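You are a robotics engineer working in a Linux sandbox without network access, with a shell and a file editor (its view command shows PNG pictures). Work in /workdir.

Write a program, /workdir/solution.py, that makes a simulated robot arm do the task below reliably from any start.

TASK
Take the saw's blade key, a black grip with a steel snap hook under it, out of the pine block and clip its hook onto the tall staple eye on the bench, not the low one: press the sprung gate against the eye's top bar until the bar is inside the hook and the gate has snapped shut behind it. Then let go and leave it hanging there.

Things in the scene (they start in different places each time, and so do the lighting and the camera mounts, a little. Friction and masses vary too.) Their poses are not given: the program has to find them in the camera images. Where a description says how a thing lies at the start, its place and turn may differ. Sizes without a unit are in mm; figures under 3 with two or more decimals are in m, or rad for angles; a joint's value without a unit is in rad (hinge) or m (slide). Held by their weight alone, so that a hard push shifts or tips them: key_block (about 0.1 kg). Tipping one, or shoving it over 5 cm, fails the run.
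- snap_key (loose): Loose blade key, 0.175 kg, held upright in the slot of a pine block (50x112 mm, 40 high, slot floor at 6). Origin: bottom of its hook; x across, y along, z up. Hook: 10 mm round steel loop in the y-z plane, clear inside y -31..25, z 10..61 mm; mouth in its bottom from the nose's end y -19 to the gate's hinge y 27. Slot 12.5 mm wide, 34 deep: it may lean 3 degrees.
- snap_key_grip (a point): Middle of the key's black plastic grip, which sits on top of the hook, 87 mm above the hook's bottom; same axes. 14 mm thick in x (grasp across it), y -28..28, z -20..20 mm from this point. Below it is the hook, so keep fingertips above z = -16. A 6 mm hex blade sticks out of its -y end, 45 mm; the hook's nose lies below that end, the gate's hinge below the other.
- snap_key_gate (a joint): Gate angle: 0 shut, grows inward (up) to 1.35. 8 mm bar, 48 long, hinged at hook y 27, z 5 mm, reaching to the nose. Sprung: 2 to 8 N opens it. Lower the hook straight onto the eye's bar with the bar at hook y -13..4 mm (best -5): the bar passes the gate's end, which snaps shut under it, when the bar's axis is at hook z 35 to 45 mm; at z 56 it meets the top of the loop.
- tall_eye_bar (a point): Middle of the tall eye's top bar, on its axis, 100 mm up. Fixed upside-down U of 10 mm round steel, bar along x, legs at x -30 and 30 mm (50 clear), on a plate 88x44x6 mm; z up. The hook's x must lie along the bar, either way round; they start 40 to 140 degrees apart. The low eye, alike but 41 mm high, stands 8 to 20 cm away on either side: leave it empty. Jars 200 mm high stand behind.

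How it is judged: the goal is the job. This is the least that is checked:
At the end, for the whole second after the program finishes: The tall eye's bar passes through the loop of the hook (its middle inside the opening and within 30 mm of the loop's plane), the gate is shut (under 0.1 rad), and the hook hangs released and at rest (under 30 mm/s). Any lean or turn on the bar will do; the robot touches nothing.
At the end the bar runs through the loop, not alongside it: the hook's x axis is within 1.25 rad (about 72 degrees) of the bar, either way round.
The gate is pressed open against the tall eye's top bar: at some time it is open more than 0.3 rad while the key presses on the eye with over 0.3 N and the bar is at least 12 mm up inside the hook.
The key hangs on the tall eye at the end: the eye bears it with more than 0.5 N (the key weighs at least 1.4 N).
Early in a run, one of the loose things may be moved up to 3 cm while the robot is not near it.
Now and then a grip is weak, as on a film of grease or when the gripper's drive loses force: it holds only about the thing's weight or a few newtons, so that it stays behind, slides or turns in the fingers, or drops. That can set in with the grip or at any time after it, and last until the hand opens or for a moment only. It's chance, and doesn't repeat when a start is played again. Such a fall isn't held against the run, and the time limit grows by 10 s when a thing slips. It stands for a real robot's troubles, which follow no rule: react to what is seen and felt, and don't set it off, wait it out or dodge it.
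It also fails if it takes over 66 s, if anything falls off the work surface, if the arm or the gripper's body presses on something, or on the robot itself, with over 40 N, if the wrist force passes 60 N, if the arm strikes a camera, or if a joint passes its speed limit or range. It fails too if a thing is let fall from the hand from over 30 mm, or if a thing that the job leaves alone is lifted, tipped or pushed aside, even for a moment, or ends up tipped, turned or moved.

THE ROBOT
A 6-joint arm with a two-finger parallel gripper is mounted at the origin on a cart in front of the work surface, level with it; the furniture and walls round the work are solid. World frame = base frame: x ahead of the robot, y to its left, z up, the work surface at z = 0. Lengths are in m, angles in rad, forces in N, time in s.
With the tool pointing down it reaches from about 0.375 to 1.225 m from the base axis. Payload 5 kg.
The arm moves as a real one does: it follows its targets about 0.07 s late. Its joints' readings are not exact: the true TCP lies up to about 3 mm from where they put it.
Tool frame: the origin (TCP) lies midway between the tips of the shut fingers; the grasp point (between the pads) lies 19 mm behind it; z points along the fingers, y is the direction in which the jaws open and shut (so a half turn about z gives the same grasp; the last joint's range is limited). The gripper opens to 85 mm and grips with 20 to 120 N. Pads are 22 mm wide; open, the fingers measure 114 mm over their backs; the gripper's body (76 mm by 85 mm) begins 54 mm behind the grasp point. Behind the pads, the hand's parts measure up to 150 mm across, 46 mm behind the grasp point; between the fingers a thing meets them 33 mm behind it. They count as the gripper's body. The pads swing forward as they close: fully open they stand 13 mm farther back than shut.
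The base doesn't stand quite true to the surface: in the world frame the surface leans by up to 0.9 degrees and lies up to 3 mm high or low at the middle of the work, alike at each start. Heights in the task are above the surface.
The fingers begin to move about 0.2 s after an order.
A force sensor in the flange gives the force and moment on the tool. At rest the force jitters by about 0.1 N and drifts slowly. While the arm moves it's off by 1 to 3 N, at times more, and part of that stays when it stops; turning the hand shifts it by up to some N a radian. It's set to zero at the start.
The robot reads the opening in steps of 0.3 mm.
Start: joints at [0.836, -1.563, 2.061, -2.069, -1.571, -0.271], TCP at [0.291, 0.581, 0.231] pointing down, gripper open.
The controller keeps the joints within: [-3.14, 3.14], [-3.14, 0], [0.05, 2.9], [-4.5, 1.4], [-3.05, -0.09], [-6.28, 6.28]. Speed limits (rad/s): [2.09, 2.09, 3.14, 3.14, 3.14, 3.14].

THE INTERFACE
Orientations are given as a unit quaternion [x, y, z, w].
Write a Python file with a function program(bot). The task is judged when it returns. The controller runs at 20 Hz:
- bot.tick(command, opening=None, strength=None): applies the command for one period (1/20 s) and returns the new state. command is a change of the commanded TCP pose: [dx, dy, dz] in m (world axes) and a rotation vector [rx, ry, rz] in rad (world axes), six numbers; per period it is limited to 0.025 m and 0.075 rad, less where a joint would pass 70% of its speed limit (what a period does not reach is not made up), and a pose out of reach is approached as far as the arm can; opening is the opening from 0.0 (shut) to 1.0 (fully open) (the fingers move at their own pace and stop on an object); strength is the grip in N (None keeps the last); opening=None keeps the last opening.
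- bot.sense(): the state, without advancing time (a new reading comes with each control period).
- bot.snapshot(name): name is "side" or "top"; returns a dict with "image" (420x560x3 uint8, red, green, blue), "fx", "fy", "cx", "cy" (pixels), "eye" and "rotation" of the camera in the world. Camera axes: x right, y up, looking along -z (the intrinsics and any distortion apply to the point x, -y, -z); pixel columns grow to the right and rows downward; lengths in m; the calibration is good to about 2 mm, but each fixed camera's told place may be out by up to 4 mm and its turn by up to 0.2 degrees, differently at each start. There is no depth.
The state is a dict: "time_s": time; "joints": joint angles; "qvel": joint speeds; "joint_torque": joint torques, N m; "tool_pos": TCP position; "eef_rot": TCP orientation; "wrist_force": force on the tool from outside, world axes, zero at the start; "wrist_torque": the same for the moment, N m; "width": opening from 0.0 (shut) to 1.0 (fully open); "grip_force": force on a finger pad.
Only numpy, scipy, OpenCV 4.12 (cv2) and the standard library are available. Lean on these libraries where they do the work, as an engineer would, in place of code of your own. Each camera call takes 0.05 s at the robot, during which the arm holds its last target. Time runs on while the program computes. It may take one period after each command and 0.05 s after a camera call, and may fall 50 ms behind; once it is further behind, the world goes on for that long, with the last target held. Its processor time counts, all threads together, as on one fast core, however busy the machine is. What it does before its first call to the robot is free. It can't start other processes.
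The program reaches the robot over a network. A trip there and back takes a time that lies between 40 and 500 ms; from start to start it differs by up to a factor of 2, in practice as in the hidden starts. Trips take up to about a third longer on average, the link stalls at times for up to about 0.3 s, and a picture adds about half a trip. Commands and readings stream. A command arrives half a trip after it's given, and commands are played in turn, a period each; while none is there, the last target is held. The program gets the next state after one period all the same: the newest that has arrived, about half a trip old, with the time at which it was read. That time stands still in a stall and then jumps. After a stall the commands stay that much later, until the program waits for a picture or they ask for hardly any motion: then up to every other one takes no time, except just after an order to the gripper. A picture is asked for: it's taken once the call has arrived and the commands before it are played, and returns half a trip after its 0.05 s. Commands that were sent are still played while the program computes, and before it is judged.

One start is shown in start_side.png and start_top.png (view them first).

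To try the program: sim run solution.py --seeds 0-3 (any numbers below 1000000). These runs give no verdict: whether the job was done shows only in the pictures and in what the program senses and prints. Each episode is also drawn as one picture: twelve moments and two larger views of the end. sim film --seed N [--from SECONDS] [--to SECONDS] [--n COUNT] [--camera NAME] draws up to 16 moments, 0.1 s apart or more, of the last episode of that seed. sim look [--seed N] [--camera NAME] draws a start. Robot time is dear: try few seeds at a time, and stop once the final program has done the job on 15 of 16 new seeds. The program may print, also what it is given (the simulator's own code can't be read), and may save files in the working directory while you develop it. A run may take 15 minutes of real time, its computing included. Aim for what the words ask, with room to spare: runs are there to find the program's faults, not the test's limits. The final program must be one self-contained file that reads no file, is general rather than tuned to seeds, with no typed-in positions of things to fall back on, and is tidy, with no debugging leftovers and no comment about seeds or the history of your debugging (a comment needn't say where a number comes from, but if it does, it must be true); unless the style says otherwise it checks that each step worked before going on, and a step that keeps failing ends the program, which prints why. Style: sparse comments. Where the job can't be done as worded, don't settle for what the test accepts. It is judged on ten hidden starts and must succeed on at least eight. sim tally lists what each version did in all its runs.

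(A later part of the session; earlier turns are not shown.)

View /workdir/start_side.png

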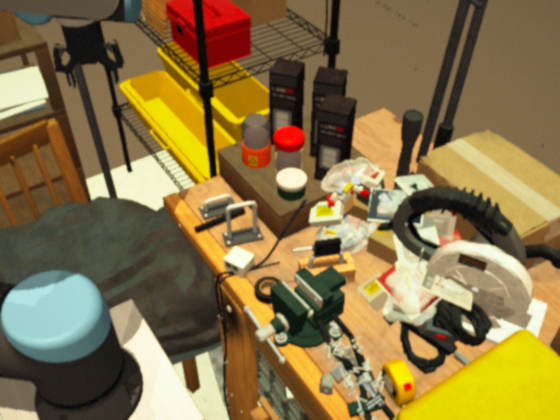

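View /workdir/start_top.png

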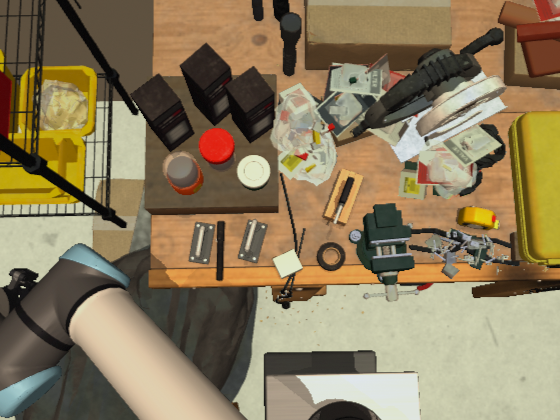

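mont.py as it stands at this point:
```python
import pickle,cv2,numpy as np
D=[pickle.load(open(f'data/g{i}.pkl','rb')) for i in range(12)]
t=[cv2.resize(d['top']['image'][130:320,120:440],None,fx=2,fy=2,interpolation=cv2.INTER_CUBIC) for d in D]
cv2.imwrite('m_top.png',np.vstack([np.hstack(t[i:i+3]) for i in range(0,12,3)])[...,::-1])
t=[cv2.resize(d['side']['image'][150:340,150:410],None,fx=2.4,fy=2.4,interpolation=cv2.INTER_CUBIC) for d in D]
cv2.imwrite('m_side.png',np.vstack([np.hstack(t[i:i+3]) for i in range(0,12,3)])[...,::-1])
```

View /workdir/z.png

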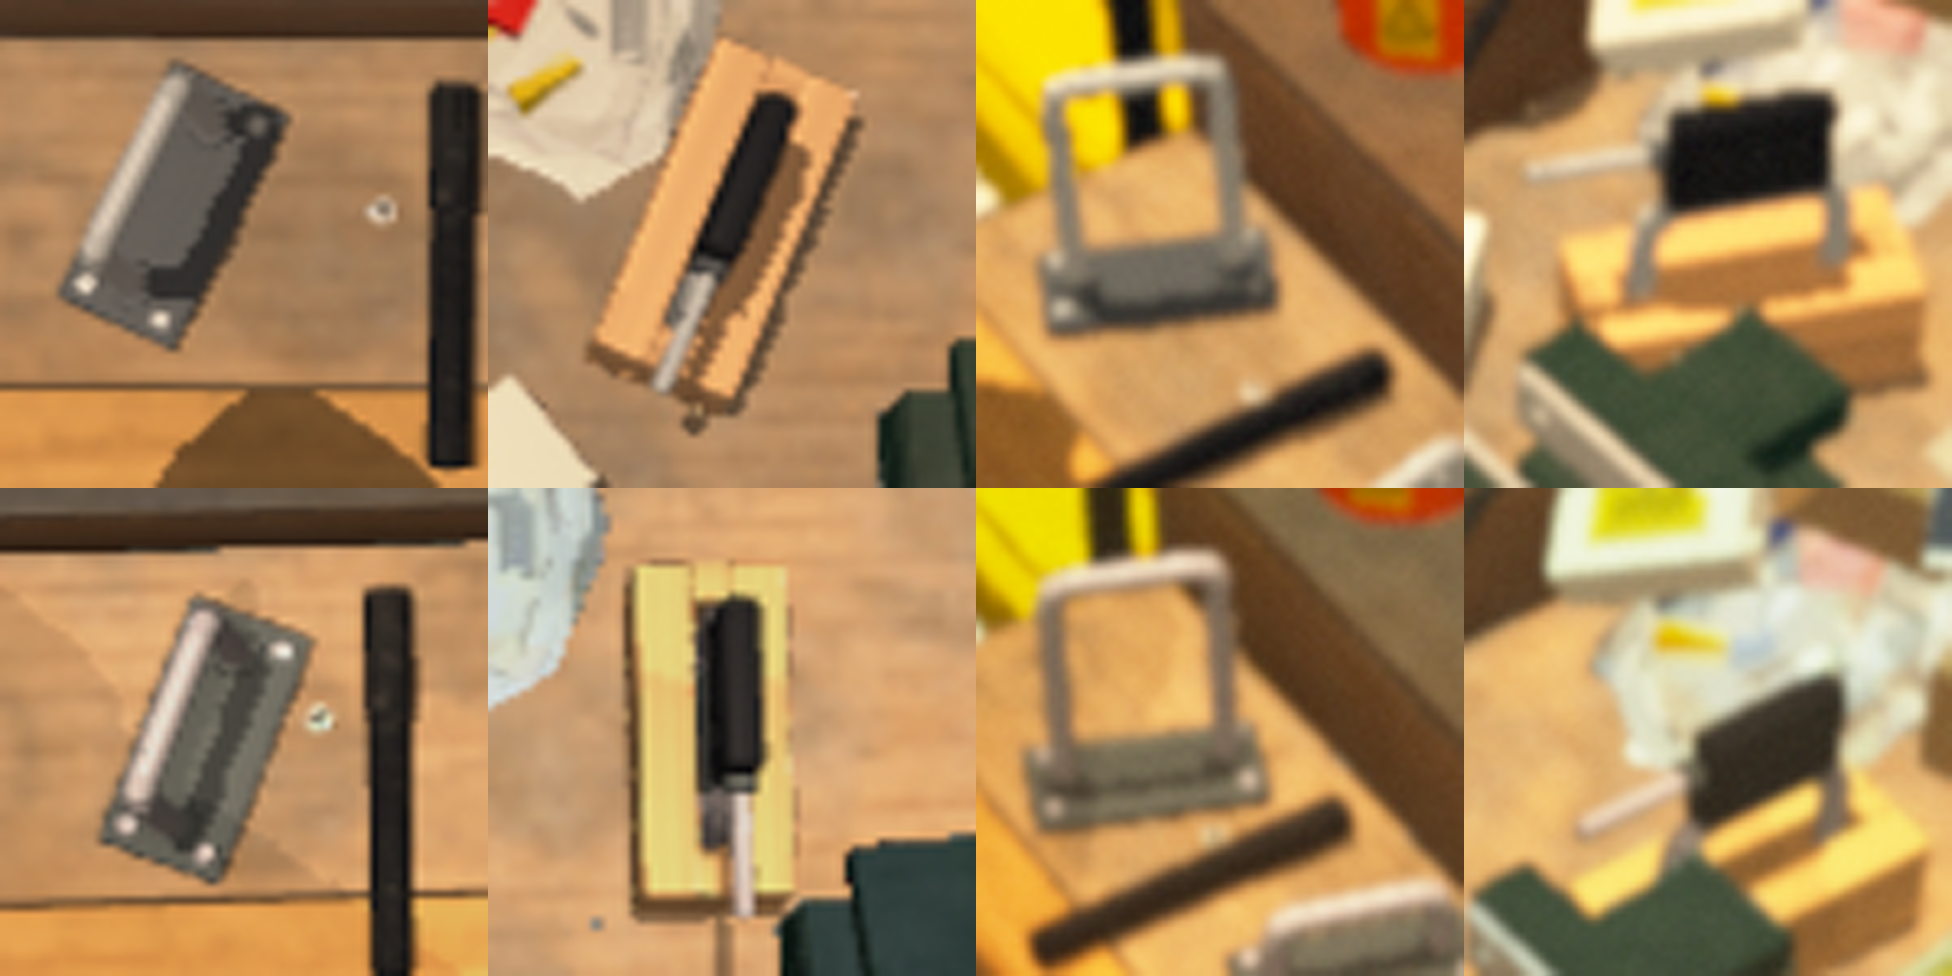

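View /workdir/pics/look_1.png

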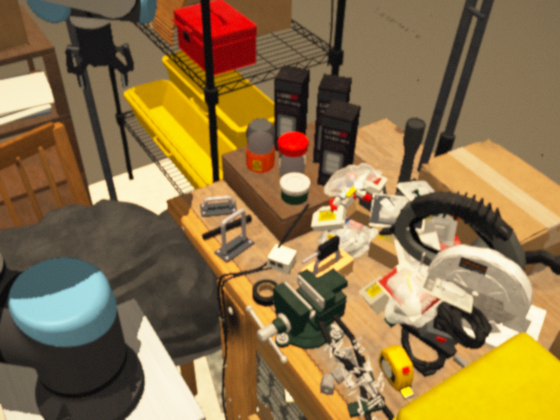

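```bash
cd /workdir; cat > vis.py <<'E'
import cv2
import numpy as np
from scipy.optimize import differential_evolution
from scipy.spatial.transform import Rotation as Rot

cv2.setNumThreads(1)
MM = 1e-3
TALL, LOW = 0.100, 0.041
GRIP_Z = 0.087
SLOT_FLOOR = 0.006


def yawed(angle):
    return Rot.from_euler("z", angle)


def rod(a, b, radius):
    return np.array(a) * MM, np.array(b) * MM, radius * MM


def chain(points, radius):
    return [rod(a, b, radius) for a, b in zip(points, points[1:])]


def box(x, y, z, bevel=0):
    """Corners of a box with bevelled edges, from its half sizes in mm."""
    signs = np.array([(i, j, k) for i in (-1, 1) for j in (-1, 1) for k in (-1, 1)])
    return np.vstack([signs * (np.array([x, y, z]) - bevel * (1 - e)) for e in np.eye(3)]) * MM


def eye_model(height):
    """Origin: on the bench, under the middle of the bar."""
    h = height / MM
    return {"rods": [rod((-25, 0, h), (25, 0, h), 5)],
            "legs": [rod((x, 0, 14), (x, 0, h - 7), 5) for x in (-30, 30)],
            "solids": [box(44, 22, 3) + (0, 0, 0.003)]}


# The key's origin is the middle of its grip.
BLADE = rod((0, -35, 6), (0, -73, 6), 3.2)
KEY_IN_BLOCK = {"rods": [BLADE], "solids": [box(7, 28, 20, 2.5)],
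                "legs": [rod((0, 30, -28), (0, 30, -48), 5), rod((0, -36, -38), (0, -36, -50), 5)]}


class View:
    """One camera picture with its geometry and colour gradients."""

    def __init__(self, shot):
        self.rgb = shot["image"].astype(np.float32)
        self.eye = np.array(shot["eye"])
        self.axes = Rot.from_quat(shot["rotation"]).as_matrix() * (1, -1, -1)
        self.focal = np.array([shot["fx"], shot["fy"]])
        self.centre = np.array([shot["cx"], shot["cy"]])
        smooth = cv2.GaussianBlur(np.sqrt(self.rgb + 10), (0, 0), 0.6)
        self.gx = cv2.Sobel(smooth, -1, 1, 0, scale=1 / 8)
        self.gy = cv2.Sobel(smooth, -1, 0, 1, scale=1 / 8)

    def project(self, points):
        p = (points - self.eye) @ self.axes
        return p[..., :2] / p[..., 2:] * self.focal + self.centre

    def on_level(self, pixel, z):
        ray = self.axes @ np.append((pixel - self.centre) / self.focal, 1)
        return self.eye + ray * (z - self.eye[2]) / ray[2]

    def sample(self, image, pixels):
        return cv2.remap(image, pixels.astype(np.float32), None, cv2.INTER_LINEAR)

    def edge_strength(self, pixels, normals):
        across = self.sample(self.gx, pixels) * normals[:, :1] + self.sample(self.gy, pixels) * normals[:, 1:]
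        size = np.sqrt(np.einsum("ijk,ijk->ij", across, across))
        return size / (size + 1.5)


def outline(model, view, pos, rot, step=0.004):
    """Points on the model's outline as this view sees it (model axes), and their image normals."""
    eye = rot.inv().apply(view.eye - pos)
    steep = abs(eye[2]) > 0.85 * np.linalg.norm(eye)
    lines = []
    for a, b, radius in model["rods"] + ([] if steep else model["legs"]):
        side = np.cross(b - a, eye - a)
        side *= radius / np.linalg.norm(side)
        lines += [(a + side, b + side), (a - side, b - side)]
    for corners in model["solids"]:
        pixels = view.project(rot.apply(corners) + pos).astype(np.float32)
        hull = corners[cv2.convexHull(pixels, returnPoints=False)[:, 0]]
        lines += list(zip(hull, np.roll(hull, 1, axis=0)))
    points, normals = [], []
    for a, b in lines:
        along = np.diff(view.project(rot.apply([a, b]) + pos), axis=0)[0]
        count = int(round(np.linalg.norm(along) / 2))
        if count:
            points.append(a + np.outer((np.arange(count) + 0.5) / count, b - a))
            normals += [np.array([along[1], -along[0]]) / np.linalg.norm(along)] * count
    return np.vstack(points), np.array(normals, np.float32)


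def match(view, contour, pos, rot, shift=0.0):
    """Mean edge strength along the outline for a batch of poses and pixel shifts."""
    points, normals = contour
    world = points @ rot.as_matrix().reshape(-1, 3, 3).transpose(0, 2, 1) + np.reshape(pos, (-1, 1, 3))
    return view.edge_strength(view.project(world) + shift, normals).mean(axis=1)


def maximise(score, spans, rounds=30, popsize=12):
    found = differential_evolution(lambda p: -score(p.T), [(-s, s) for s in spans], vectorized=True,
                                   updating="deferred", maxiter=rounds, popsize=popsize, tol=0, polish=False,
                                   seed=0, x0=np.zeros(len(spans)), mutation=(0.4, 0.8), recombination=0.9)
    return found.x, -found.fun


def fit_upright(model, top, side, pos, yaw, reach, turn, rounds):
    """Fit place and yaw in both views; the side view gets a pixel shift for the cameras' disagreement."""
    contours = [outline(model, v, pos, yawed(yaw)) for v in (top, side)]

    def score(p):
        places, rots = pos + np.c_[p[:, :2], np.zeros(len(p))], yawed(yaw + p[:, 2])
        return (match(top, contours[0], places, rots) + match(side, contours[1], places, rots, p[:, None, 3:])) / 2

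    p, best = maximise(score, [reach, reach, turn, 6, 6], rounds)
    return best, pos + (p[0], p[1], 0), yaw + p[2], p[3:]


def candidates(top, feature, z, size, rim, count):
    """Places and yaws on level z where `feature` is low in a rectangle and high in a rim around it."""
    cell = 0.0025
    xs, ys = np.arange(0.35, 0.95, cell), np.arange(-0.4, 0.55, cell)
    grid = np.stack(np.broadcast_arrays(xs[:, None], ys[None], z), axis=-1)
    plan = top.sample(feature, top.project(grid))
    u, v = np.mgrid[-24:25, -24:25] * cell
    yaws = np.arange(0, np.pi, np.pi / 18)
    scores = []
    for yaw in yaws:
        a, b = u * np.cos(yaw) + v * np.sin(yaw), v * np.cos(yaw) - u * np.sin(yaw)
        out = np.maximum(abs(a) - size[0] / 2, abs(b) - size[1] / 2)
        inner = cv2.filter2D(plan, -1, (out < 0) / np.sum(out < 0))
        rims = [(out > 0.002) & (out < rim) & half for half in (b > size[1] / 2, b < -size[1] / 2, abs(b) < size[1] / 2)]
        scores.append(np.min([cv2.filter2D(plan, -1, r / r.sum()) for r in rims], axis=0) - inner)
    best, which = np.max(scores, axis=0), np.argmax(scores, axis=0)
    found = []
    for _ in range(count):
        i, j = np.unravel_index(best.argmax(), best.shape)
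        found.append((grid[i, j].copy(), yaws[which[i, j]], best[i,j]))
        cv2.circle(best, (int(j), int(i)), 12, -np.inf, -1)
    return found
E
cat > t1.py <<'E'
from vis import *
import pickle,time
def draw(v,model,pos,rot,shift=0,S=5,W=40):
    pts,_=outline(model,v,pos,rot); px=v.project(rot.apply(pts)+pos)+shift
    c=np.round(px.mean(0)).astype(int)-W
    im=cv2.resize(cv2.getRectSubPix(v.rgb,(2*W,2*W),tuple(c+W-.5)).astype(np.uint8),None,fx=S,fy=S,interpolation=cv2.INTER_CUBIC)
    for p in px: cv2.circle(im,tuple(np.round((p-c+.5)*S-.5).astype(int)),1,(0,255,255),-1)
    return im
if __name__=='__main__':
  ims=[]
  for i in range(12):
    d=pickle.load(open(f'data/g{i}.pkl','rb')); top,side=View(d['top']),View(d['side'])
    t0=time.time()
    r,g,b=cv2.split(top.rgb)
    ce=candidates(top,(r-b)/(r+b+20),0.006,(0.088,0.044),0.010,4)
    ck=candidates(top,np.log(top.rgb.mean(2)+20),0.105,(0.056,0.014),0.012,4)
    t1=time.time()
    print(i,'E',[round(float(c[2]),2) for c in ce],'K',[round(float(c[2]),2) for c in ck],t1-t0)
    res=[[fit_upright(eye_model(h),top,side,p*(1,1,0),y,.006,.15,15) for h in (TALL,LOW)] for p,y,_ in ce]
    print('   ',[[round(a[0],2) for a in r] for r in res])
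    e=max((r[0] for r in res),key=lambda a:a[0]); e=fit_upright(eye_model(TALL),top,side,e[1],e[2],.003,.06,40)
    res=[fit_upright(KEY_IN_BLOCK,top,side,p*(1,1,0)+(0,0,.093),y+s*np.pi/2,.008,.2,15) for p,y,_ in ck for s in (1,-1)]
    print('   ',[round(a[0],2) for a in res])
    k=max(res,key=lambda a:a[0]); k=fit_upright(KEY_IN_BLOCK,top,side,k[1],k[2],.003,.06,40)
    print('   ',*[np.round(a,3) for a in e],'|',*[np.round(a,3) for a in k],time.time()-t1)
    ims.append(np.hstack([draw(top,eye_model(TALL),e[1],yawed(e[2]),S=4,W=32),draw(side,eye_model(TALL),e[1],yawed(e[2]),e[3],S=4,W=32),draw(top,KEY_IN_BLOCK,k[1],yawed(k[2]),S=4,W=32),draw(side,KEY_IN_BLOCK,k[1],yawed(k[2]),k[3],S=4,W=32)]))
  cv2.imwrite('z.png',np.vstack([np.hstack(ims[i:i+2]) for i in range(0,12,2)])[...,::-1])
E
python3 t1.py
```

View /workdir/z.png

```text
0 E [0.21, 0.2, 0.14, 0.12] K [0.94, 0.93, 0.87, 0.84] 1.1468534469604492
    [[np.float64(0.43), np.float64(0.5)], [np.float64(0.51), np.float64(0.4)], [np.float64(0.25), np.float64(0.23)], [np.float64(0.28), np.float64(0.31)]]
    [np.float64(0.6), np.float64(0.48), np.float64(0.53), np.float64(0.52), np.float64(0.45), np.float64(0.42), np.float64(0.5), np.float64(0.49)]
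    0.512 [0.442 0.33  0.   ] 2.709 [-2.29   0.339] | 0.597 [ 0.542 -0.005  0.093] 4.311 [-2.313  1.105] 0.823615312576294
1 E [0.24, 0.21, 0.14, 0.14] K [1.61, 1.57, 1.56, 1.51] 1.0280711650848389
    [[np.float64(0.38), np.float64(0.43)], [np.float64(0.44), np.float64(0.41)], [np.float64(0.39), np.float64(0.37)], [np.float64(0.25), np.float64(0.22)]]
    [np.float64(0.05), np.float64(0.11), np.float64(0.11), np.float64(0.14), np.float64(0.04), np.float64(0.07), np.float64(0.12), np.float64(0.1)]
    0.442 [0.421 0.145 0.   ] 2.895 [3.572 1.13 ] | 0.144 [0.938 0.355 0.093] -1.293 [-5.051  5.99 ] 0.5829989910125732
2 E [0.23, 0.23, 0.16, 0.13] K [2.35, 2.23, 2.15, 2.13] 0.8936033248901367
    [[np.float64(0.48), np.float64(0.37)], [np.float64(0.43), np.float64(0.49)], [np.float64(0.37), np.float64(0.36)], [np.float64(0.36), np.float64(0.38)]]
    [np.float64(0.1), np.float64(0.14), np.float64(0.11), np.float64(0.13), np.float64(0.1), np.float64(0.13), np.float64(0.14), np.float64(0.15)]
    0.481 [0.435 0.32  0.   ] 2.759 [-1.971 -1.847] | 0.151 [ 0.951 -0.11   0.093] -0.398 [-3.275  3.897] 0.7693679332733154
3 E [0.23, 0.21, 0.14, 0.12] K [2.39, 2.35, 2.31, 2.24] 0.85793137550354
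    [[np.float64(0.49), np.float64(0.47)], [np.float64(0.41), np.float64(0.47)], [np.float64(0.24), np.float64(0.23)], [np.float64(0.26), np.float64(0.25)]]
    [np.float64(0.15), np.float64(0.18), np.float64(0.15), np.float64(0.16), np.float64(0.15), np.float64(0.19), np.float64(0.14), np.float64(0.16)]
    0.49 [0.398 0.169 0.   ] 0.232 [ 0.288 -0.381] | 0.184 [ 0.955 -0.062  0.093] -0.506 [-2.122  5.997] 0.5892355442047119
4 E [0.22, 0.21, 0.15, 0.15] K [1.26, 1.12, 1.02, 0.94] 0.9000270366668701
    [[np.float64(0.48), np.float64(0.41)], [np.float64(0.4), np.float64(0.49)], [np.float64(0.31), np.float64(0.32)], [np.float64(0.35), np.float64(0.36)]]
    [np.float64(0.06), np.float64(0.08), np.float64(0.5), np.float64(0.59), np.float64(0.07), np.float64(0.04), np.float64(0.48), np.float64(0.49)]
    0.484 [0.427 0.297 0.   ] 2.749 [ 0.774 -0.829] | 0.585 [ 0.534 -0.035  0.093] -1.58 [3.004 0.236] 0.7407822608947754
5 E [0.25, 0.21, 0.15, 0.15] K [1.02, 0.96, 0.95, 0.85] 0.9524919986724854
    [[np.float64(0.41), np.float64(0.49)], [np.float64(0.53), np.float64(0.42)], [np.float64(0.37), np.float64(0.36)], [np.float64(0.26), np.float64(0.24)]]
    [np.float64(0.49), np.float64(0.48), np.float64(0.6), np.float64(0.5), np.float64(0.43), np.float64(0.43), np.float64(0.43), np.float64(0.35)]
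    0.528 [0.427 0.238 0.   ] 2.959 [-0.834 -1.581] | 0.597 [ 0.529 -0.007  0.093] 4.512 [ 0.742 -1.013] 0.7305541038513184
6 E [0.2, 0.19, 0.12, 0.12] K [2.27, 2.22, 2.17, 2.15] 1.066223382949829
    [[np.float64(0.47), np.float64(0.46)], [np.float64(0.37), np.float64(0.46)], [np.float64(0.29), np.float64(0.26)], [np.float64(0.24), np.float64(0.22)]]
    [np.float64(0.14), np.float64(0.13), np.float64(0.08), np.float64(0.08), np.float64(0.07), np.float64(0.11), np.float64(0.13), np.float64(0.17)]
    0.473 [0.415 0.186 0.   ] -0.051 [ 0.273 -2.355] | 0.169 [0.95  0.266 0.093] -0.604 [4.485 5.567] 0.8051552772521973
7 E [0.25, 0.21, 0.14, 0.14] K [1.7, 1.69, 1.67, 1.64] 0.8696255683898926
    [[np.float64(0.52), np.float64(0.42)], [np.float64(0.41), np.float64(0.5)], [np.float64(0.23), np.float64(0.22)], [np.float64(0.2), np.float64(0.21)]]
    [np.float64(0.04), np.float64(0.06), np.float64(0.06), np.float64(0.08), np.float64(0.11), np.float64(0.15), np.float64(0.16), np.float64(0.16)]
    0.521 [0.418 0.333 0.   ] 2.923 [-2.061 -0.663] | 0.167 [0.945 0.25  0.093] 2.427 [4.929 5.99 ] 0.6598694324493408
8 E [0.25, 0.23, 0.21, 0.16] K [1.02, 1.0, 0.88, 0.86] 0.9900386333465576
    [[np.float64(0.5), np.float64(0.44)], [np.float64(0.42), np.float64(0.49)], [np.float64(0.38), np.float64(0.38)], [np.float64(0.33), np.float64(0.35)]]
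    [np.float64(0.49), np.float64(0.58), np.float64(0.45), np.float64(0.45), np.float64(0.42), np.float64(0.44), np.float64(0.45), np.float64(0.41)]
    0.505 [0.41 0.3  0.  ] 0.223 [-4.485  0.189] | 0.577 [ 0.537 -0.019  0.093] -1.269 [-3.966  0.926] 0.659984827041626
9 E [0.25, 0.23, 0.15, 0.15] K [1.08, 1.03, 0.96, 0.92] 0.9126412868499756
    [[np.float64(0.39), np.float64(0.48)], [np.float64(0.5), np.float64(0.47)], [np.float64(0.39), np.float64(0.37)], [np.float64(0.25), np.float64(0.23)]]
    [np.float64(0.5), np.float64(0.58), np.float64(0.43), np.float64(0.38), np.float64(0.4), np.float64(0.4), np.float64(0.04), np.float64(0.06)]
    0.496 [0.421 0.192 0.   ] 0.148 [1.682 0.823] | 0.586 [ 0.523 -0.016  0.093] -1.29 [2.543 0.893] 0.6497583389282227
10 E [0.19, 0.18, 0.13, 0.12] K [2.24, 2.17, 2.12, 2.02] 0.9052250385284424
    [[np.float64(0.42), np.float64(0.33)], [np.float64(0.34), np.float64(0.41)], [np.float64(0.23), np.float64(0.2)], [np.float64(0.19), np.float64(0.21)]]
    [np.float64(0.02), np.float64(0.04), np.float64(0.04), np.float64(0.07), np.float64(0.02), np.float64(0.03), np.float64(0.05), np.float64(0.04)]
    0.421 [0.428 0.283 0.   ] 2.788 [-1.797 -2.252] | 0.074 [ 0.941 -0.348  0.093] -0.339 [1.862 0.243] 0.6556687355041504
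11 E [0.19, 0.18, 0.14, 0.12] K [1.08, 0.96, 0.88, 0.86] 0.9652669429779053
    [[np.float64(0.47), np.float64(0.37)], [np.float64(0.37), np.float64(0.44)], [np.float64(0.24), np.float64(0.21)], [np.float64(0.33), np.float64(0.31)]]
    [np.float64(0.47), np.float64(0.6), np.float64(0.43), np.float64(0.42), np.float64(0.42), np.float64(0.34), np.float64(0.45), np.float64(0.44)]
    0.468 [0.391 0.168 0.   ] 2.712 [ 1.913 -2.947] | 0.598 [ 0.534 -0.031  0.093] -1.562 [ 2.692 -3.114] 0.7917988300323486
```

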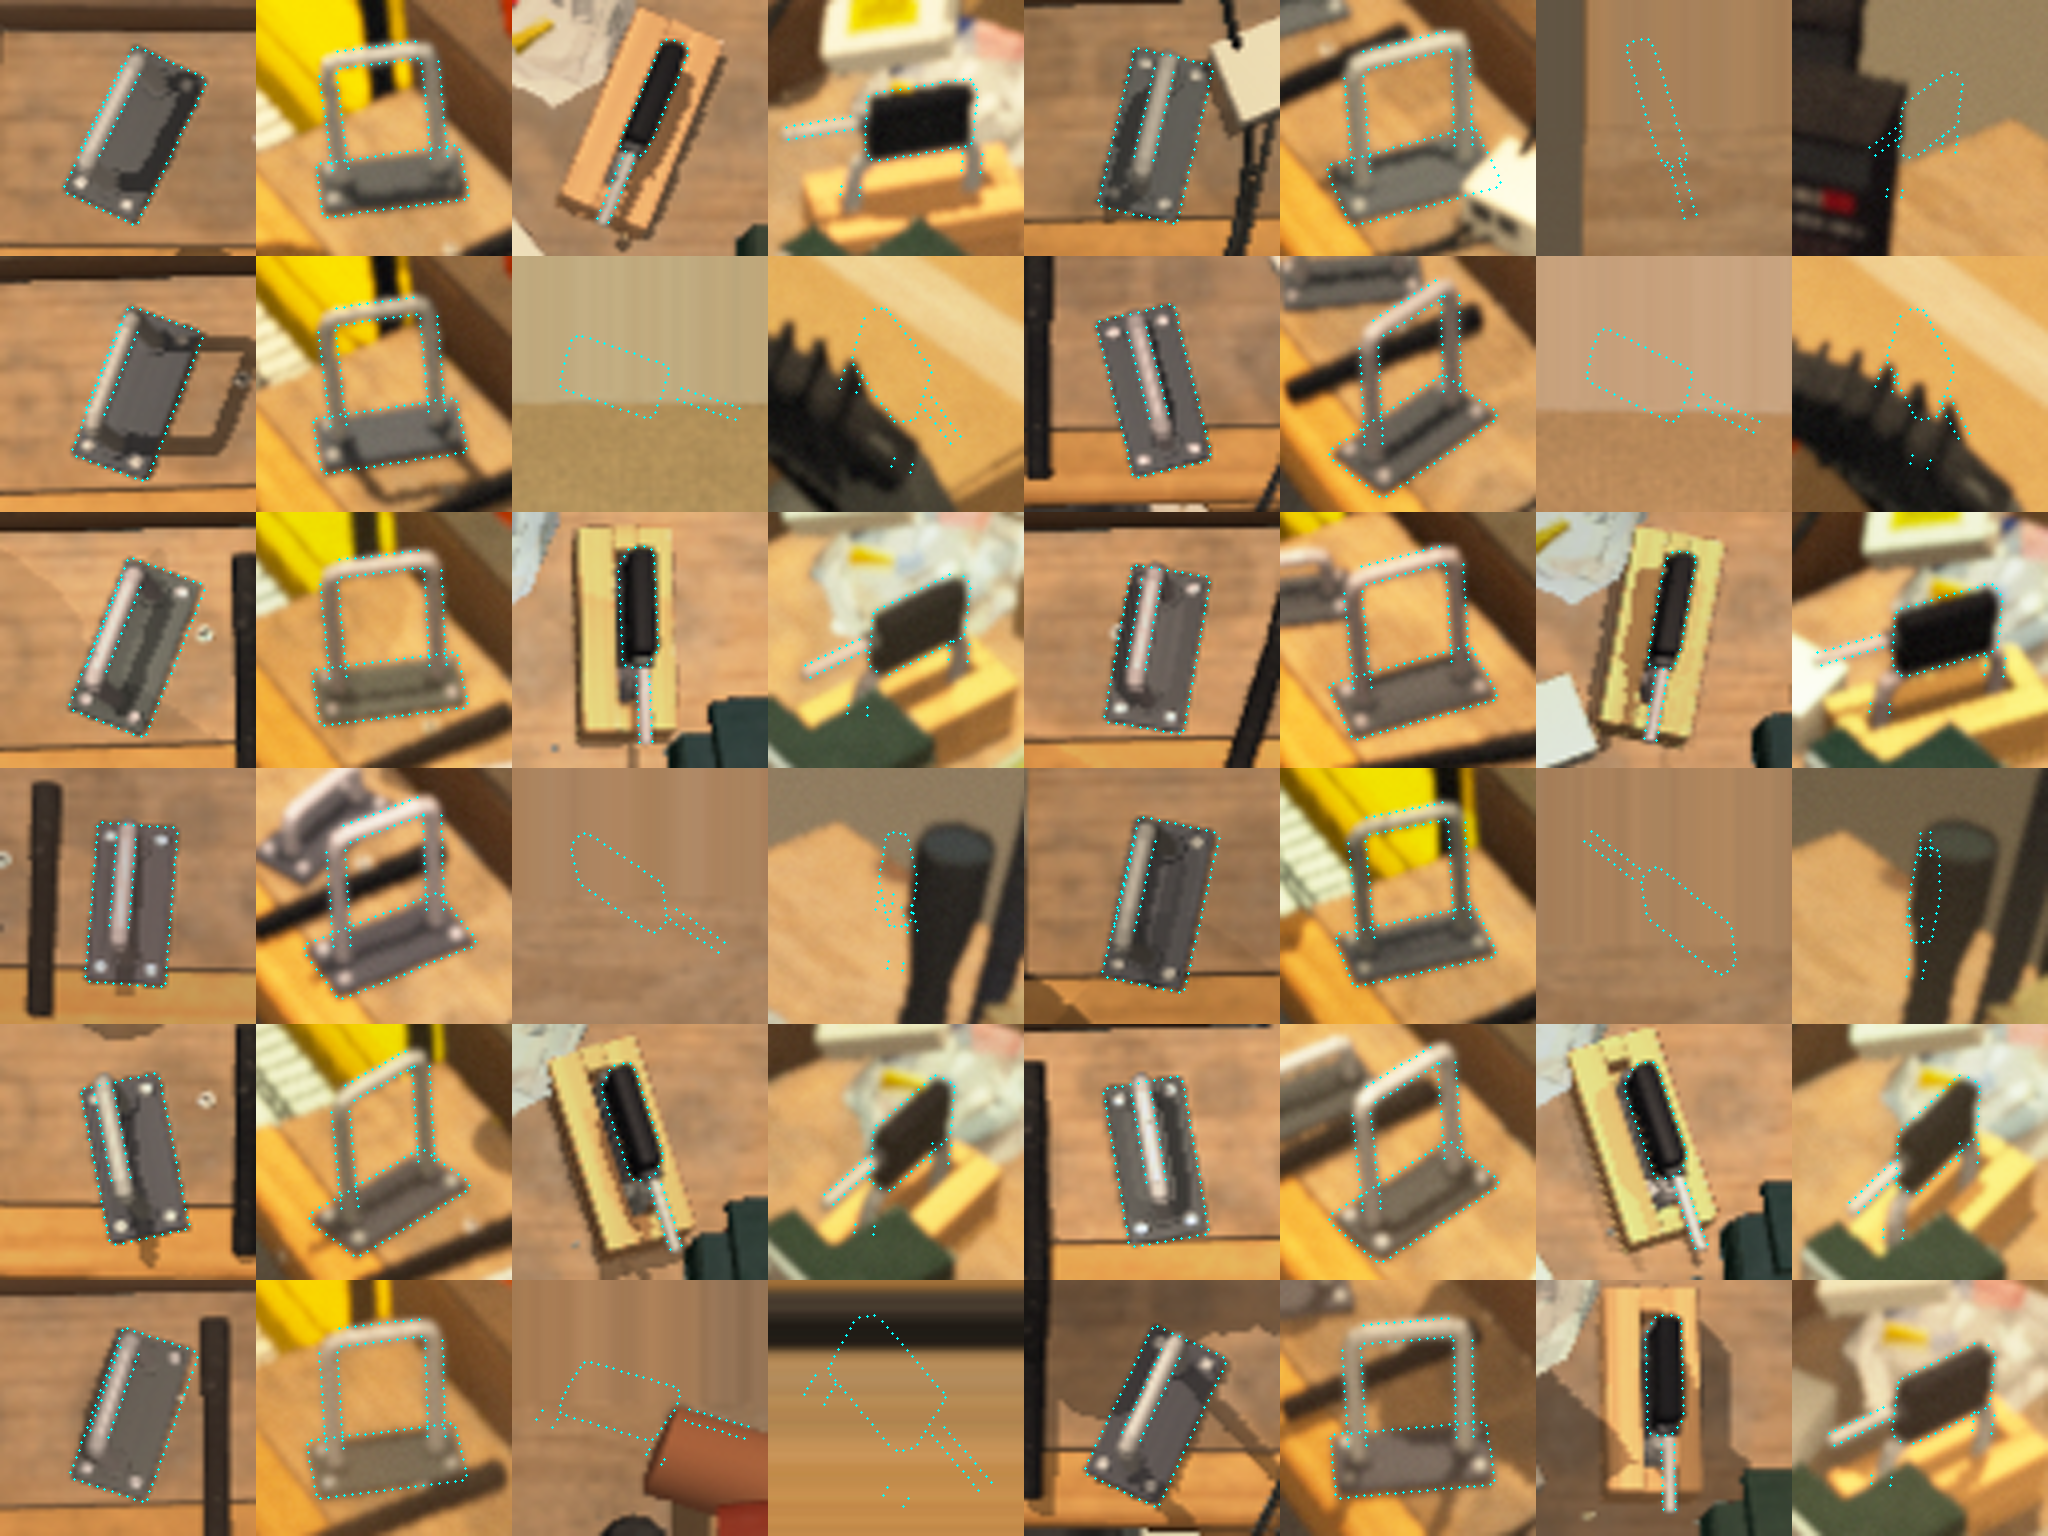

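```bash
cd /workdir; python3 - <<'E'
s=open('vis.py').read()
s=s.replace("None, cv2.INTER_LINEAR)","None, cv2.INTER_LINEAR, borderMode=cv2.BORDER_REPLICATE)")
s=s.replace("cell = 0.0025","cell = 0.003").replace("np.arange(0.35, 0.95, cell), np.arange(-0.4, 0.55, cell)","np.arange(0.32, 0.85, cell), np.arange(-0.3, 0.5, cell)").replace("-24:25, -24:25","-20:21, -20:21").replace(", best[i,j]))","))")
s+='''

BLOCK = {"rods": [], "legs": [], "solids": [box(25, 56, 0) + (0, 0, 0.04)]}


def find_tall_eye(top, side):
    r, _, b = cv2.split(top.rgb)
    fits = [[fit_upright(eye_model(h), top, side, pos * (1, 1, 0), yaw, 0.006, 0.15, 15) for h in (TALL, LOW)]
            for pos, yaw in candidates(top, (r - b) / (r + b + 20), 0.006, (0.088, 0.044), 0.010, 4)]
    pairs = [(a[0][0] + b[1][0], a[0]) for a in fits for b in fits if 0.06 < np.linalg.norm(a[0][1] - b[1][1]) < 0.23]
    print(np.round(sorted(p[0] for p in pairs)[::-1][:3],2))
    _, pos, yaw, _ = max(pairs, key=lambda pair: pair[0])[1]
    return fit_upright(eye_model(TALL), top, side, pos, yaw, 0.003, 0.06, 40)


def find_key(top, side):
    r, _, b = cv2.split(top.rgb)
    z = SLOT_FLOOR + GRIP_Z
    fits = [fit_upright(KEY_IN_BLOCK, top, side, np.append(pos[:2], z), yaw + turn, 0.008, 0.2, 15)
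            for pos, yaw in candidates(top, r - 0.5 * b, z + 0.012, (0.056, 0.014), 0.012, 4)
            for turn in (np.pi / 2, -np.pi / 2)]
    print(np.round([f[0] for f in fits],2))
    _, pos, yaw, _ = max(fits, key=lambda fit: fit[0])
    return fit_upright(KEY_IN_BLOCK, top, side, pos, yaw, 0.003, 0.06, 40)
'''
open('vis.py','w').write(s)
E
cat > t2.py <<'E'
from t1 import *
ims=[]
for i in range(12):
    d=pickle.load(open(f'data/g{i}.pkl','rb')); top,side=View(d['top']),View(d['side'])
    t0=time.time(); e=find_tall_eye(top,side); k=find_key(top,side)
    b=fit_upright(BLOCK,top,side,k[1]*(1,1,0),k[2],.009,.08,40)
    print(i,*[np.round(a,3) for a in e],'|',*[np.round(a,3) for a in k],'|',round(b[0],2),np.round(yawed(k[2]).inv().apply(b[1]-k[1])*1e3,1),round(b[2]-k[2],3),np.round(b[3],1),round(time.time()-t0,2))
    ims.append(np.hstack([draw(top,BLOCK,b[1],yawed(b[2]),S=4,W=32),draw(side,BLOCK,b[1],yawed(b[2]),b[3],S=4,W=32),draw(top,KEY_IN_BLOCK,k[1],yawed(k[2]),S=4,W=32),draw(side,KEY_IN_BLOCK,k[1],yawed(k[2]),k[3],S=4,W=32)]))
cv2.imwrite('z.png',np.vstack([np.hstack(ims[i:i+2]) for i in range(0,12,2)])[...,::-1])
E
python3 t2.py
```

View /workdir/z.png

```text
[1.01 0.82 0.74]
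[0.6  0.48 0.4  0.37 0.5  0.48 0.32 0.4 ]
0 0.512 [0.442 0.33  0.   ] 2.707 [-2.313  0.318] | 0.597 [ 0.542 -0.005  0.093] 4.314 [-2.362  1.127] | 0.48 [ -0.3   0.6 -93. ] -0.004 [-2.5  1.3] 1.46
[0.87 0.79 0.67]
[0.6  0.5  0.34 0.41 0.42 0.37 0.28 0.28]
1 0.442 [0.421 0.145 0.   ] 2.895 [3.52  1.133] | 0.605 [ 0.514 -0.011  0.093] 4.394 [3.955 1.716] | 0.44 [ -0.3   2.5 -93. ] -0.016 [3.5 1.4] 1.2
[0.97 0.8  0.65]
[0.6  0.51 0.36 0.43 0.31 0.4  0.32 0.3 ]
2 0.481 [0.435 0.32  0.   ] 2.765 [-1.936 -1.841] | 0.596 [ 0.532 -0.033  0.093] 4.424 [-1.228 -1.528] | 0.39 [  0.5  -5.2 -93. ] 0.016 [-5.2 -0.1] 1.18
[0.96 0.87 0.72]
[0.52 0.59 0.36 0.42 0.49 0.45 0.34 0.41]
3 0.49 [0.398 0.169 0.   ] 0.234 [ 0.268 -0.432] | 0.589 [ 0.522 -0.01   0.093] -1.418 [ 0.722 -0.416] | 0.46 [  1.    4.1 -93. ] -0.011 [-2.3  3.6] 1.23
[0.98 0.81 0.79]
[0.5  0.59 0.33 0.42 0.32 0.39 0.28 0.22]
4 0.485 [0.427 0.297 0.   ] 2.747 [ 0.823 -0.863] | 0.585 [ 0.535 -0.035  0.093] -1.579 [2.924 0.258] | 0.39 [  0.5  -0.2 -93. ] -0.016 [2.3 1.4] 1.58
[1.02 0.84 0.77]
[0.6  0.5  0.39 0.43 0.42 0.35 0.37 0.44]
5 0.528 [0.427 0.238 0.   ] 2.958 [-0.815 -1.63 ] | 0.597 [ 0.528 -0.007  0.093] 4.512 [ 0.729 -1.033] | 0.49 [ -0.4   0.7 -93. ] -0.005 [ 0.4 -1. ] 1.26
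[0.94 0.82 0.71]
[0.49 0.59 0.34 0.42 0.29 0.29 0.28 0.22]
6 0.473 [0.415 0.186 0.   ] -0.054 [ 0.202 -2.389] | 0.597 [ 0.524 -0.037  0.093] -1.734 [ 0.316 -1.836] | 0.42 [  0.7   3.4 -93. ] -0.025 [-6. -0.] 1.34
[1.02 0.83 0.77]
[0.56 0.49 0.35 0.41 0.32 0.42 0.32 0.3 ]
7 0.52 [0.418 0.333 0.   ] 2.921 [-2.064 -0.647] | 0.556 [ 0.537 -0.042  0.093] 4.543 [-1.711  0.236] | 0.44 [ -0.    2.5 -93. ] -0.01 [-2.   0.8] 1.81
[1.   0.85 0.65]
[0.49 0.58 0.37 0.4  0.33 0.41 0.36 0.41]
8 0.505 [0.41 0.3  0.  ] 0.223 [-4.485  0.189] | 0.577 [ 0.537 -0.019  0.093] -1.269 [-3.957  0.903] | 0.4 [ -6.9   0.9 -93. ] -0.002 [4. 5.] 1.89
[0.98 0.86 0.73]
[0.5  0.59 0.4  0.36 0.34 0.42 0.3  0.31]
9 0.496 [0.421 0.192 0.   ] 0.148 [1.673 0.806] | 0.586 [ 0.523 -0.016  0.093] -1.29 [2.746 0.693] | 0.41 [  0.2   5.3 -93. ] -0.022 [-2.9 -5.3] 1.86
[0.83 0.67 0.46]
[0.55 0.44 0.3  0.35 0.26 0.25 0.36 0.31]
10 0.421 [0.428 0.283 0.   ] 2.788 [-1.747 -2.197] | 0.549 [0.524 0.003 0.093] 4.592 [-1.268 -1.039] | 0.42 [ -0.7   0.5 -93. ] -0.006 [-1.4 -0.6] 1.79
[0.9  0.75 0.69]
[0.47 0.6  0.34 0.37 0.42 0.34 0.31 0.3 ]
11 0.468 [0.391 0.168 0.   ] 2.712 [ 1.854 -2.944] | 0.598 [ 0.534 -0.031  0.093] -1.561 [ 2.799 -3.147] | 0.42 [  0.7   5.8 -93. ] -0.001 [ 2.3 -2.3] 1.59
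```

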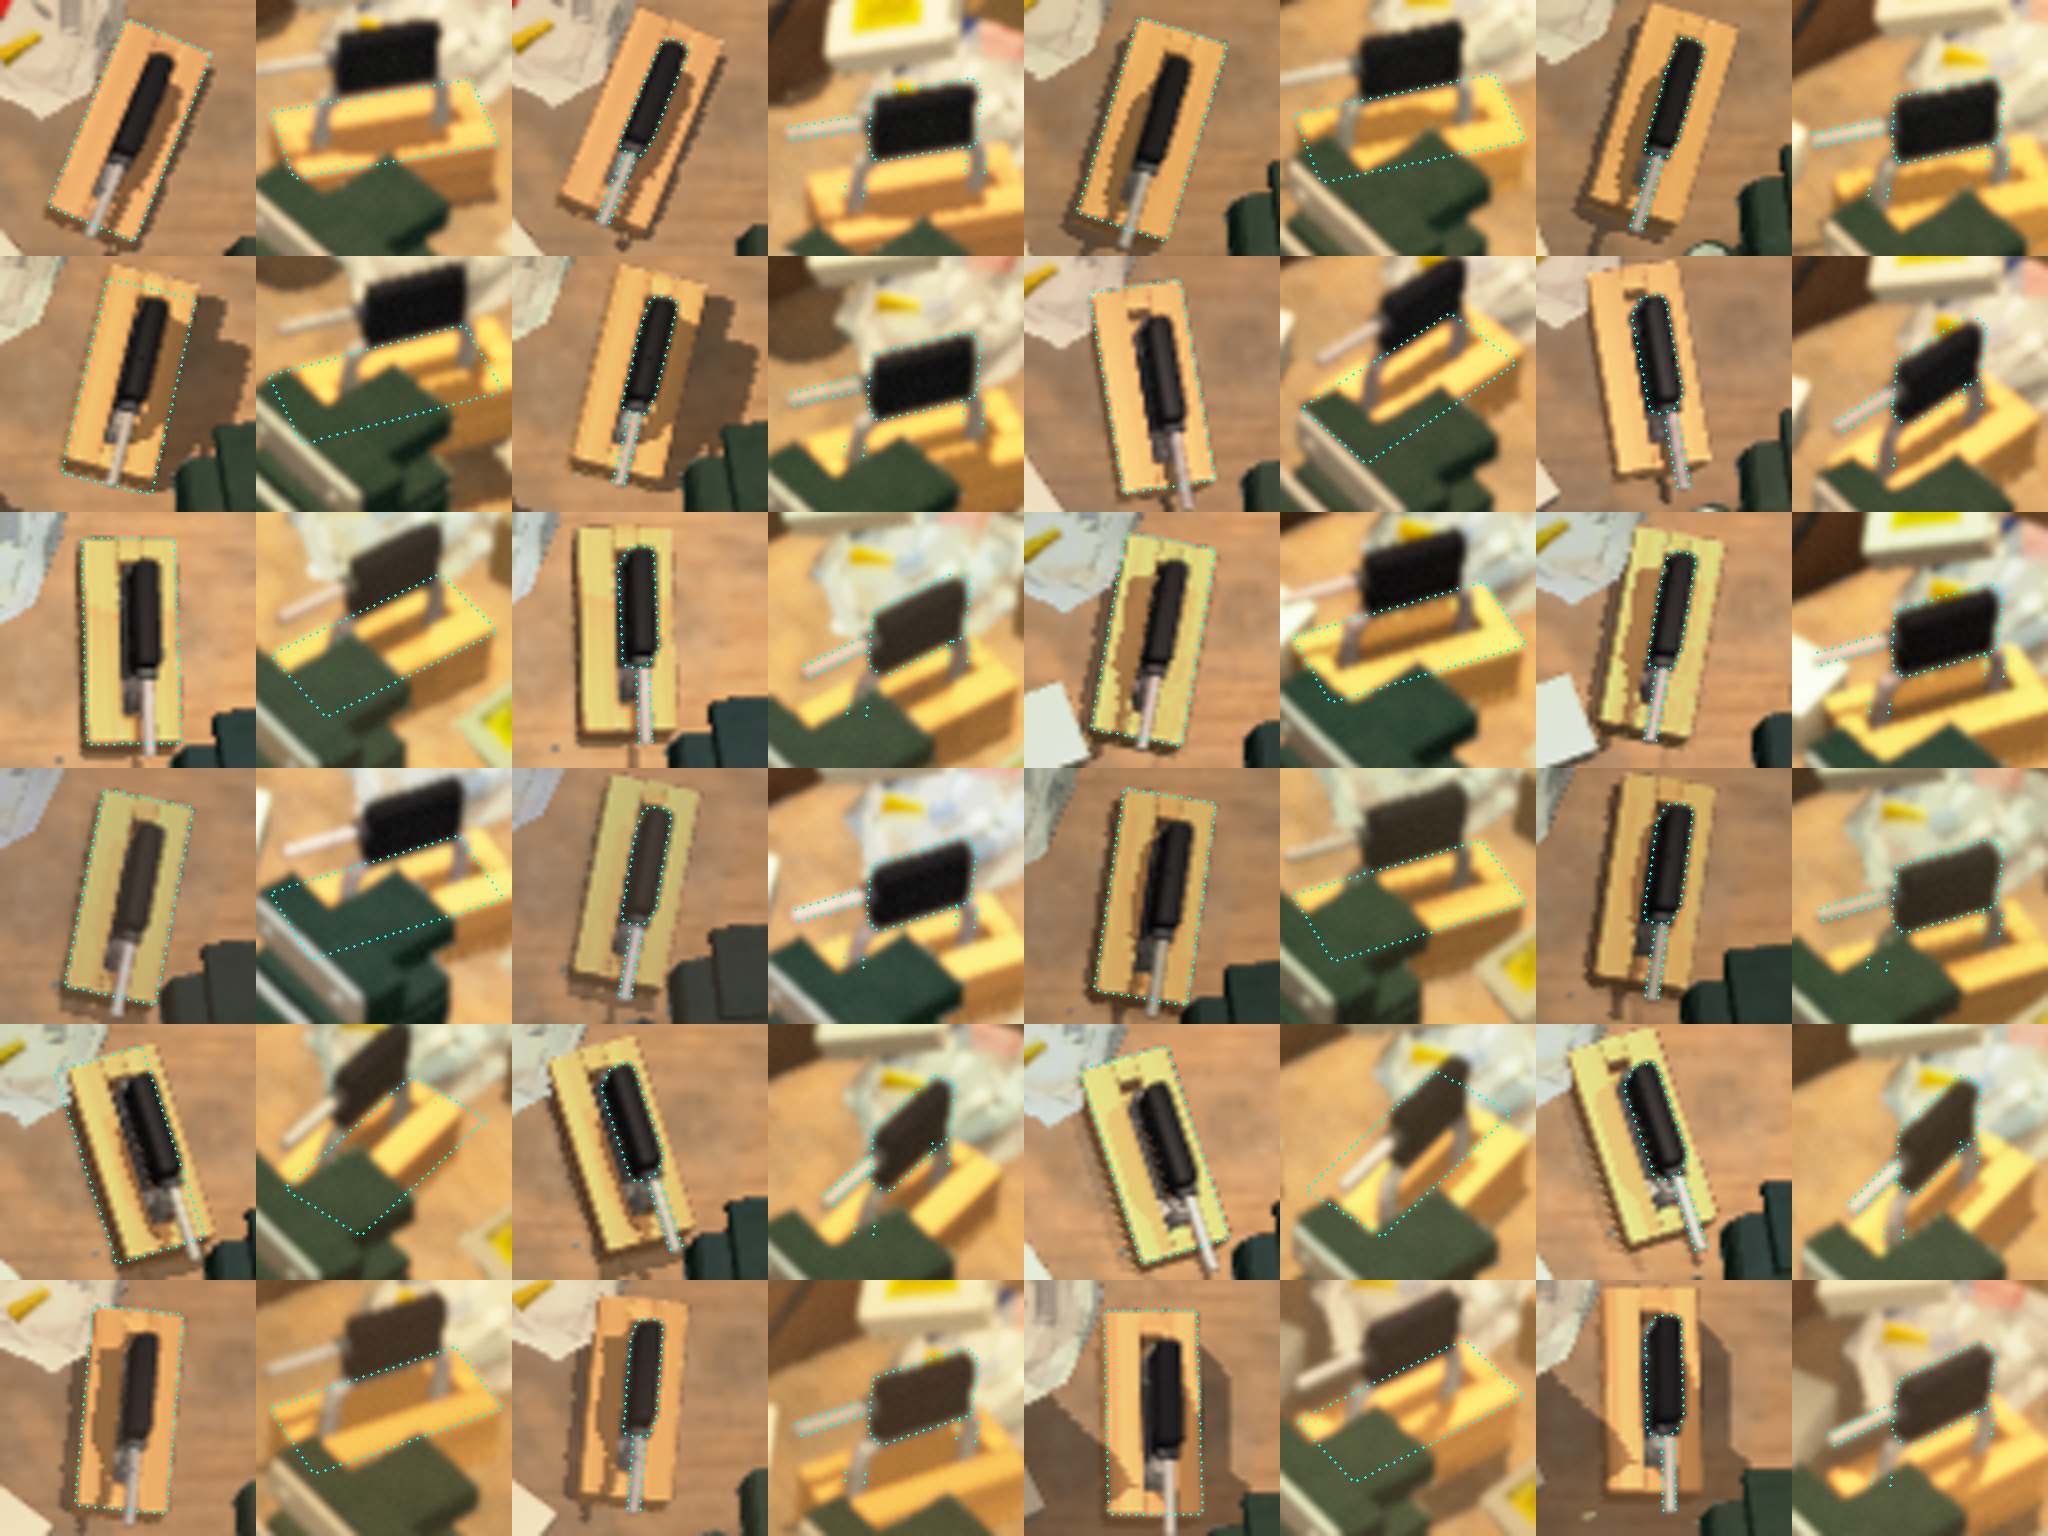

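```bash
cd /workdir; mkdir -p logs; cat > exp_tail.py <<'E'

import pickle, os
DOWN = Rot.from_euler("x", np.pi)
class Arm:
    def __init__(self, bot):
        self.bot = bot; self.state = bot.sense()
        self.pos = np.array(self.state["tool_pos"]); self.rot = Rot.from_quat(self.state["eef_rot"])
        self.log=[]; self.shots=[]; self.tag=''
    def step(self, pos, rot, **kw):
        self.state = self.bot.tick(np.r_[pos - self.pos, (rot * self.rot.inv()).as_rotvec()], **kw)
        self.pos, self.rot = pos, rot
        self.log.append((self.tag,pos.copy(),self.state))
    def hold(self, t, **kw):
        for _ in range(round(t*20)): self.step(self.pos, self.rot, **kw); kw={}
    def move(self, pos, rot=None, speed=0.25, spin=0.9):
        rot = self.rot if rot is None else rot
        p0, r0 = self.pos, self.rot; turn=(rot*r0.inv()).as_rotvec()
        n = int(max(np.linalg.norm(pos-p0)/speed, np.linalg.norm(turn)/spin, 0.3)*20)+1
        for i in range(1,n+1):
            s=(1-np.cos(np.pi*i/n))/2
            self.step(p0+s*(pos-p0), Rot.from_rotvec(s*turn)*r0)
    def look(self,tag):
        d={n:self.bot.snapshot(n) for n in ("top","side")}; self.hold(.05)
        d.update(s=self.state,tag=tag,pos=self.pos,rot=self.rot.as_quat()); self.shots.append(d)
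        return View(d['top']),View(d['side'])
def fuse(side,pos,shift,z):
    p=np.append(pos[:2],z)
    return 0.6*p+0.4*side.on_level(side.project(p)+shift,z)
def program(bot):
    a=Arm(bot); U=np.array([0,0,1.])
    top,side=a.look('start')
    e=find_tall_eye(top,side); k=find_key(top,side)
    bar=fuse(side,e[1],e[3],.1); key=fuse(side,k[1],k[3],.093)
    print(e,k,bar,key)
    hand=lambda yaw: yawed(yaw+np.pi/2)*DOWN
    off=np.array([0,-.004,-.011])
    g=key+yawed(k[2]).apply(off)
    a.hold(.05,opening=.55,strength=100)
    a.move(np.r_[g[:2],.23],hand(k[2])); a.move(g+.07*U); a.hold(.3); a.look('hover')
    a.tag='down'; a.move(g,speed=.1); a.hold(.4); a.look('around')
    a.tag='close'; a.hold(1.2,opening=0); a.look('grasped')
    a.tag='lift'; a.move(g+.05*U,speed=.07); a.move(g+.14*U); a.hold(.5); a.look('lifted')
    ray=bar-side.eye; face=np.arctan2(ray[1],ray[0])+np.pi
    yaw=face+((e[2]-face+np.pi/2)%np.pi-np.pi/2)
    yaw=np.pi+((e[2]+np.pi/2)%np.pi-np.pi/2)
    tcp=lambda y,zz: bar+yawed(y).apply(off+(0,.005,.087-zz))
    a.tag='carry'; a.move(tcp(face,-.03),hand(face)); a.hold(.5); a.look('face')
    a.move(tcp(yaw,-.02),hand(yaw)); a.hold(.7); a.look('above')
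    a.tag='press'; f0=a.state['wrist_force']
    for i in range(70):
        a.step(a.pos-.001*U,a.rot)
        if np.linalg.norm(a.state['wrist_force']-f0)>20: break
    a.hold(.6); a.look('in')
    a.tag='tug'
    for i in range(40):
        a.step(a.pos+.001*U,a.rot)
        if np.linalg.norm(a.state['wrist_force']-f0)>4: break
    a.move(tcp(yaw,.052),speed=.05); a.hold(.4)
    a.tag='release'; a.hold(1.5,opening=.5); a.look('released')
    a.move(a.pos+.1*U); 
    a.move(np.array([.35,.45,.27]))
    for i in range(4): a.look('end'); a.hold(.4)
    name='logs/%d_%d.pkl'%(len(os.listdir('logs')),key[0]*1e5%1000); print(name)
    pickle.dump(dict(log=a.log,shots=a.shots,e=e,k=k,bar=bar,key=key),open(name,'wb'))
E
cat vis.py exp_tail.py > exp.py; time sim run exp.py --seeds 0-1; sim tally
```

```text
seed 0: ran (33.07 s, 0.42 s of it while the program computed)
  peaks (forces smoothed over 0.04 s; joint_speed as a share of its limit): {'wrist_N': 9.06, 'joint_speed': 0.44}
  printed:
    [1.01 0.82 0.75]
    [0.6  0.48 0.4  0.35 0.5  0.48 0.32 0.4 ]
    (np.float64(0.5125715732574463), array([0.44179962, 0.33007115, 0.        ]), np.float64(2.706787781418752), array([-2.39202564,  0.3416853 ])) (np.float64(0.5979214906692505), array([ 0.54243738, -0.0051324 ,  0.093     ]), np.float64(4.313212327562538), array([-2.41686686,  1.12766241])) [0.439732   0.33094399 0.1       ] [ 0.53997757 -0.00500011  0.093     ]
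    logs/1_997.pkl
seed 1: ran (33.48 s, 1.02 s of it while the program computed)
  peaks (forces smoothed over 0.04 s; joint_speed as a share of its limit): {'wrist_N': 20.89, 'joint_speed': 0.44}
  printed:
    [0.87 0.79 0.67]
    [0.6  0.5  0.34 0.41 0.42 0.37 0.29 0.28]
    (np.float64(0.4417458772659302), array([0.42057376, 0.14523515, 0.        ]), np.float64(2.894764405353848), array([3.57652882, 1.11786464])) (np.float64(0.6049591302871704), array([ 0.51366004, -0.01067299,  0.093     ]), np.float64(4.396364662704842), array([4.00845666, 1.67280305])) [0.42235319 0.14232479 0.1       ] [ 0.51520779 -0.0140461   0.093     ]
    logs/0_520.pkl
seed 0 drawn, picture: /workdir/pics/film_14_0.png
seed 1 drawn, picture: /workdir/pics/film_14_1.png
2 run
version 1, grab.py: 2 runs, on seeds 0-1; peak wrist force 0 N, highest fall 0 mm, largest shift of a thing to be left alone 0 mm
version 2, grab.py: 10 runs, on seeds 2-11; peak wrist force 0 N, highest fall 0 mm, largest shift of a thing to be left alone 0 mm
version 3, exp.py: 2 runs, on seeds 0-1; peak wrist force 21 N, highest fall 0 mm, largest shift of a thing to be left alone 1 mm
The program as it stands hasn't run.

real	1m18.348s
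user	0m0.040s
sys	0m0.009s
```

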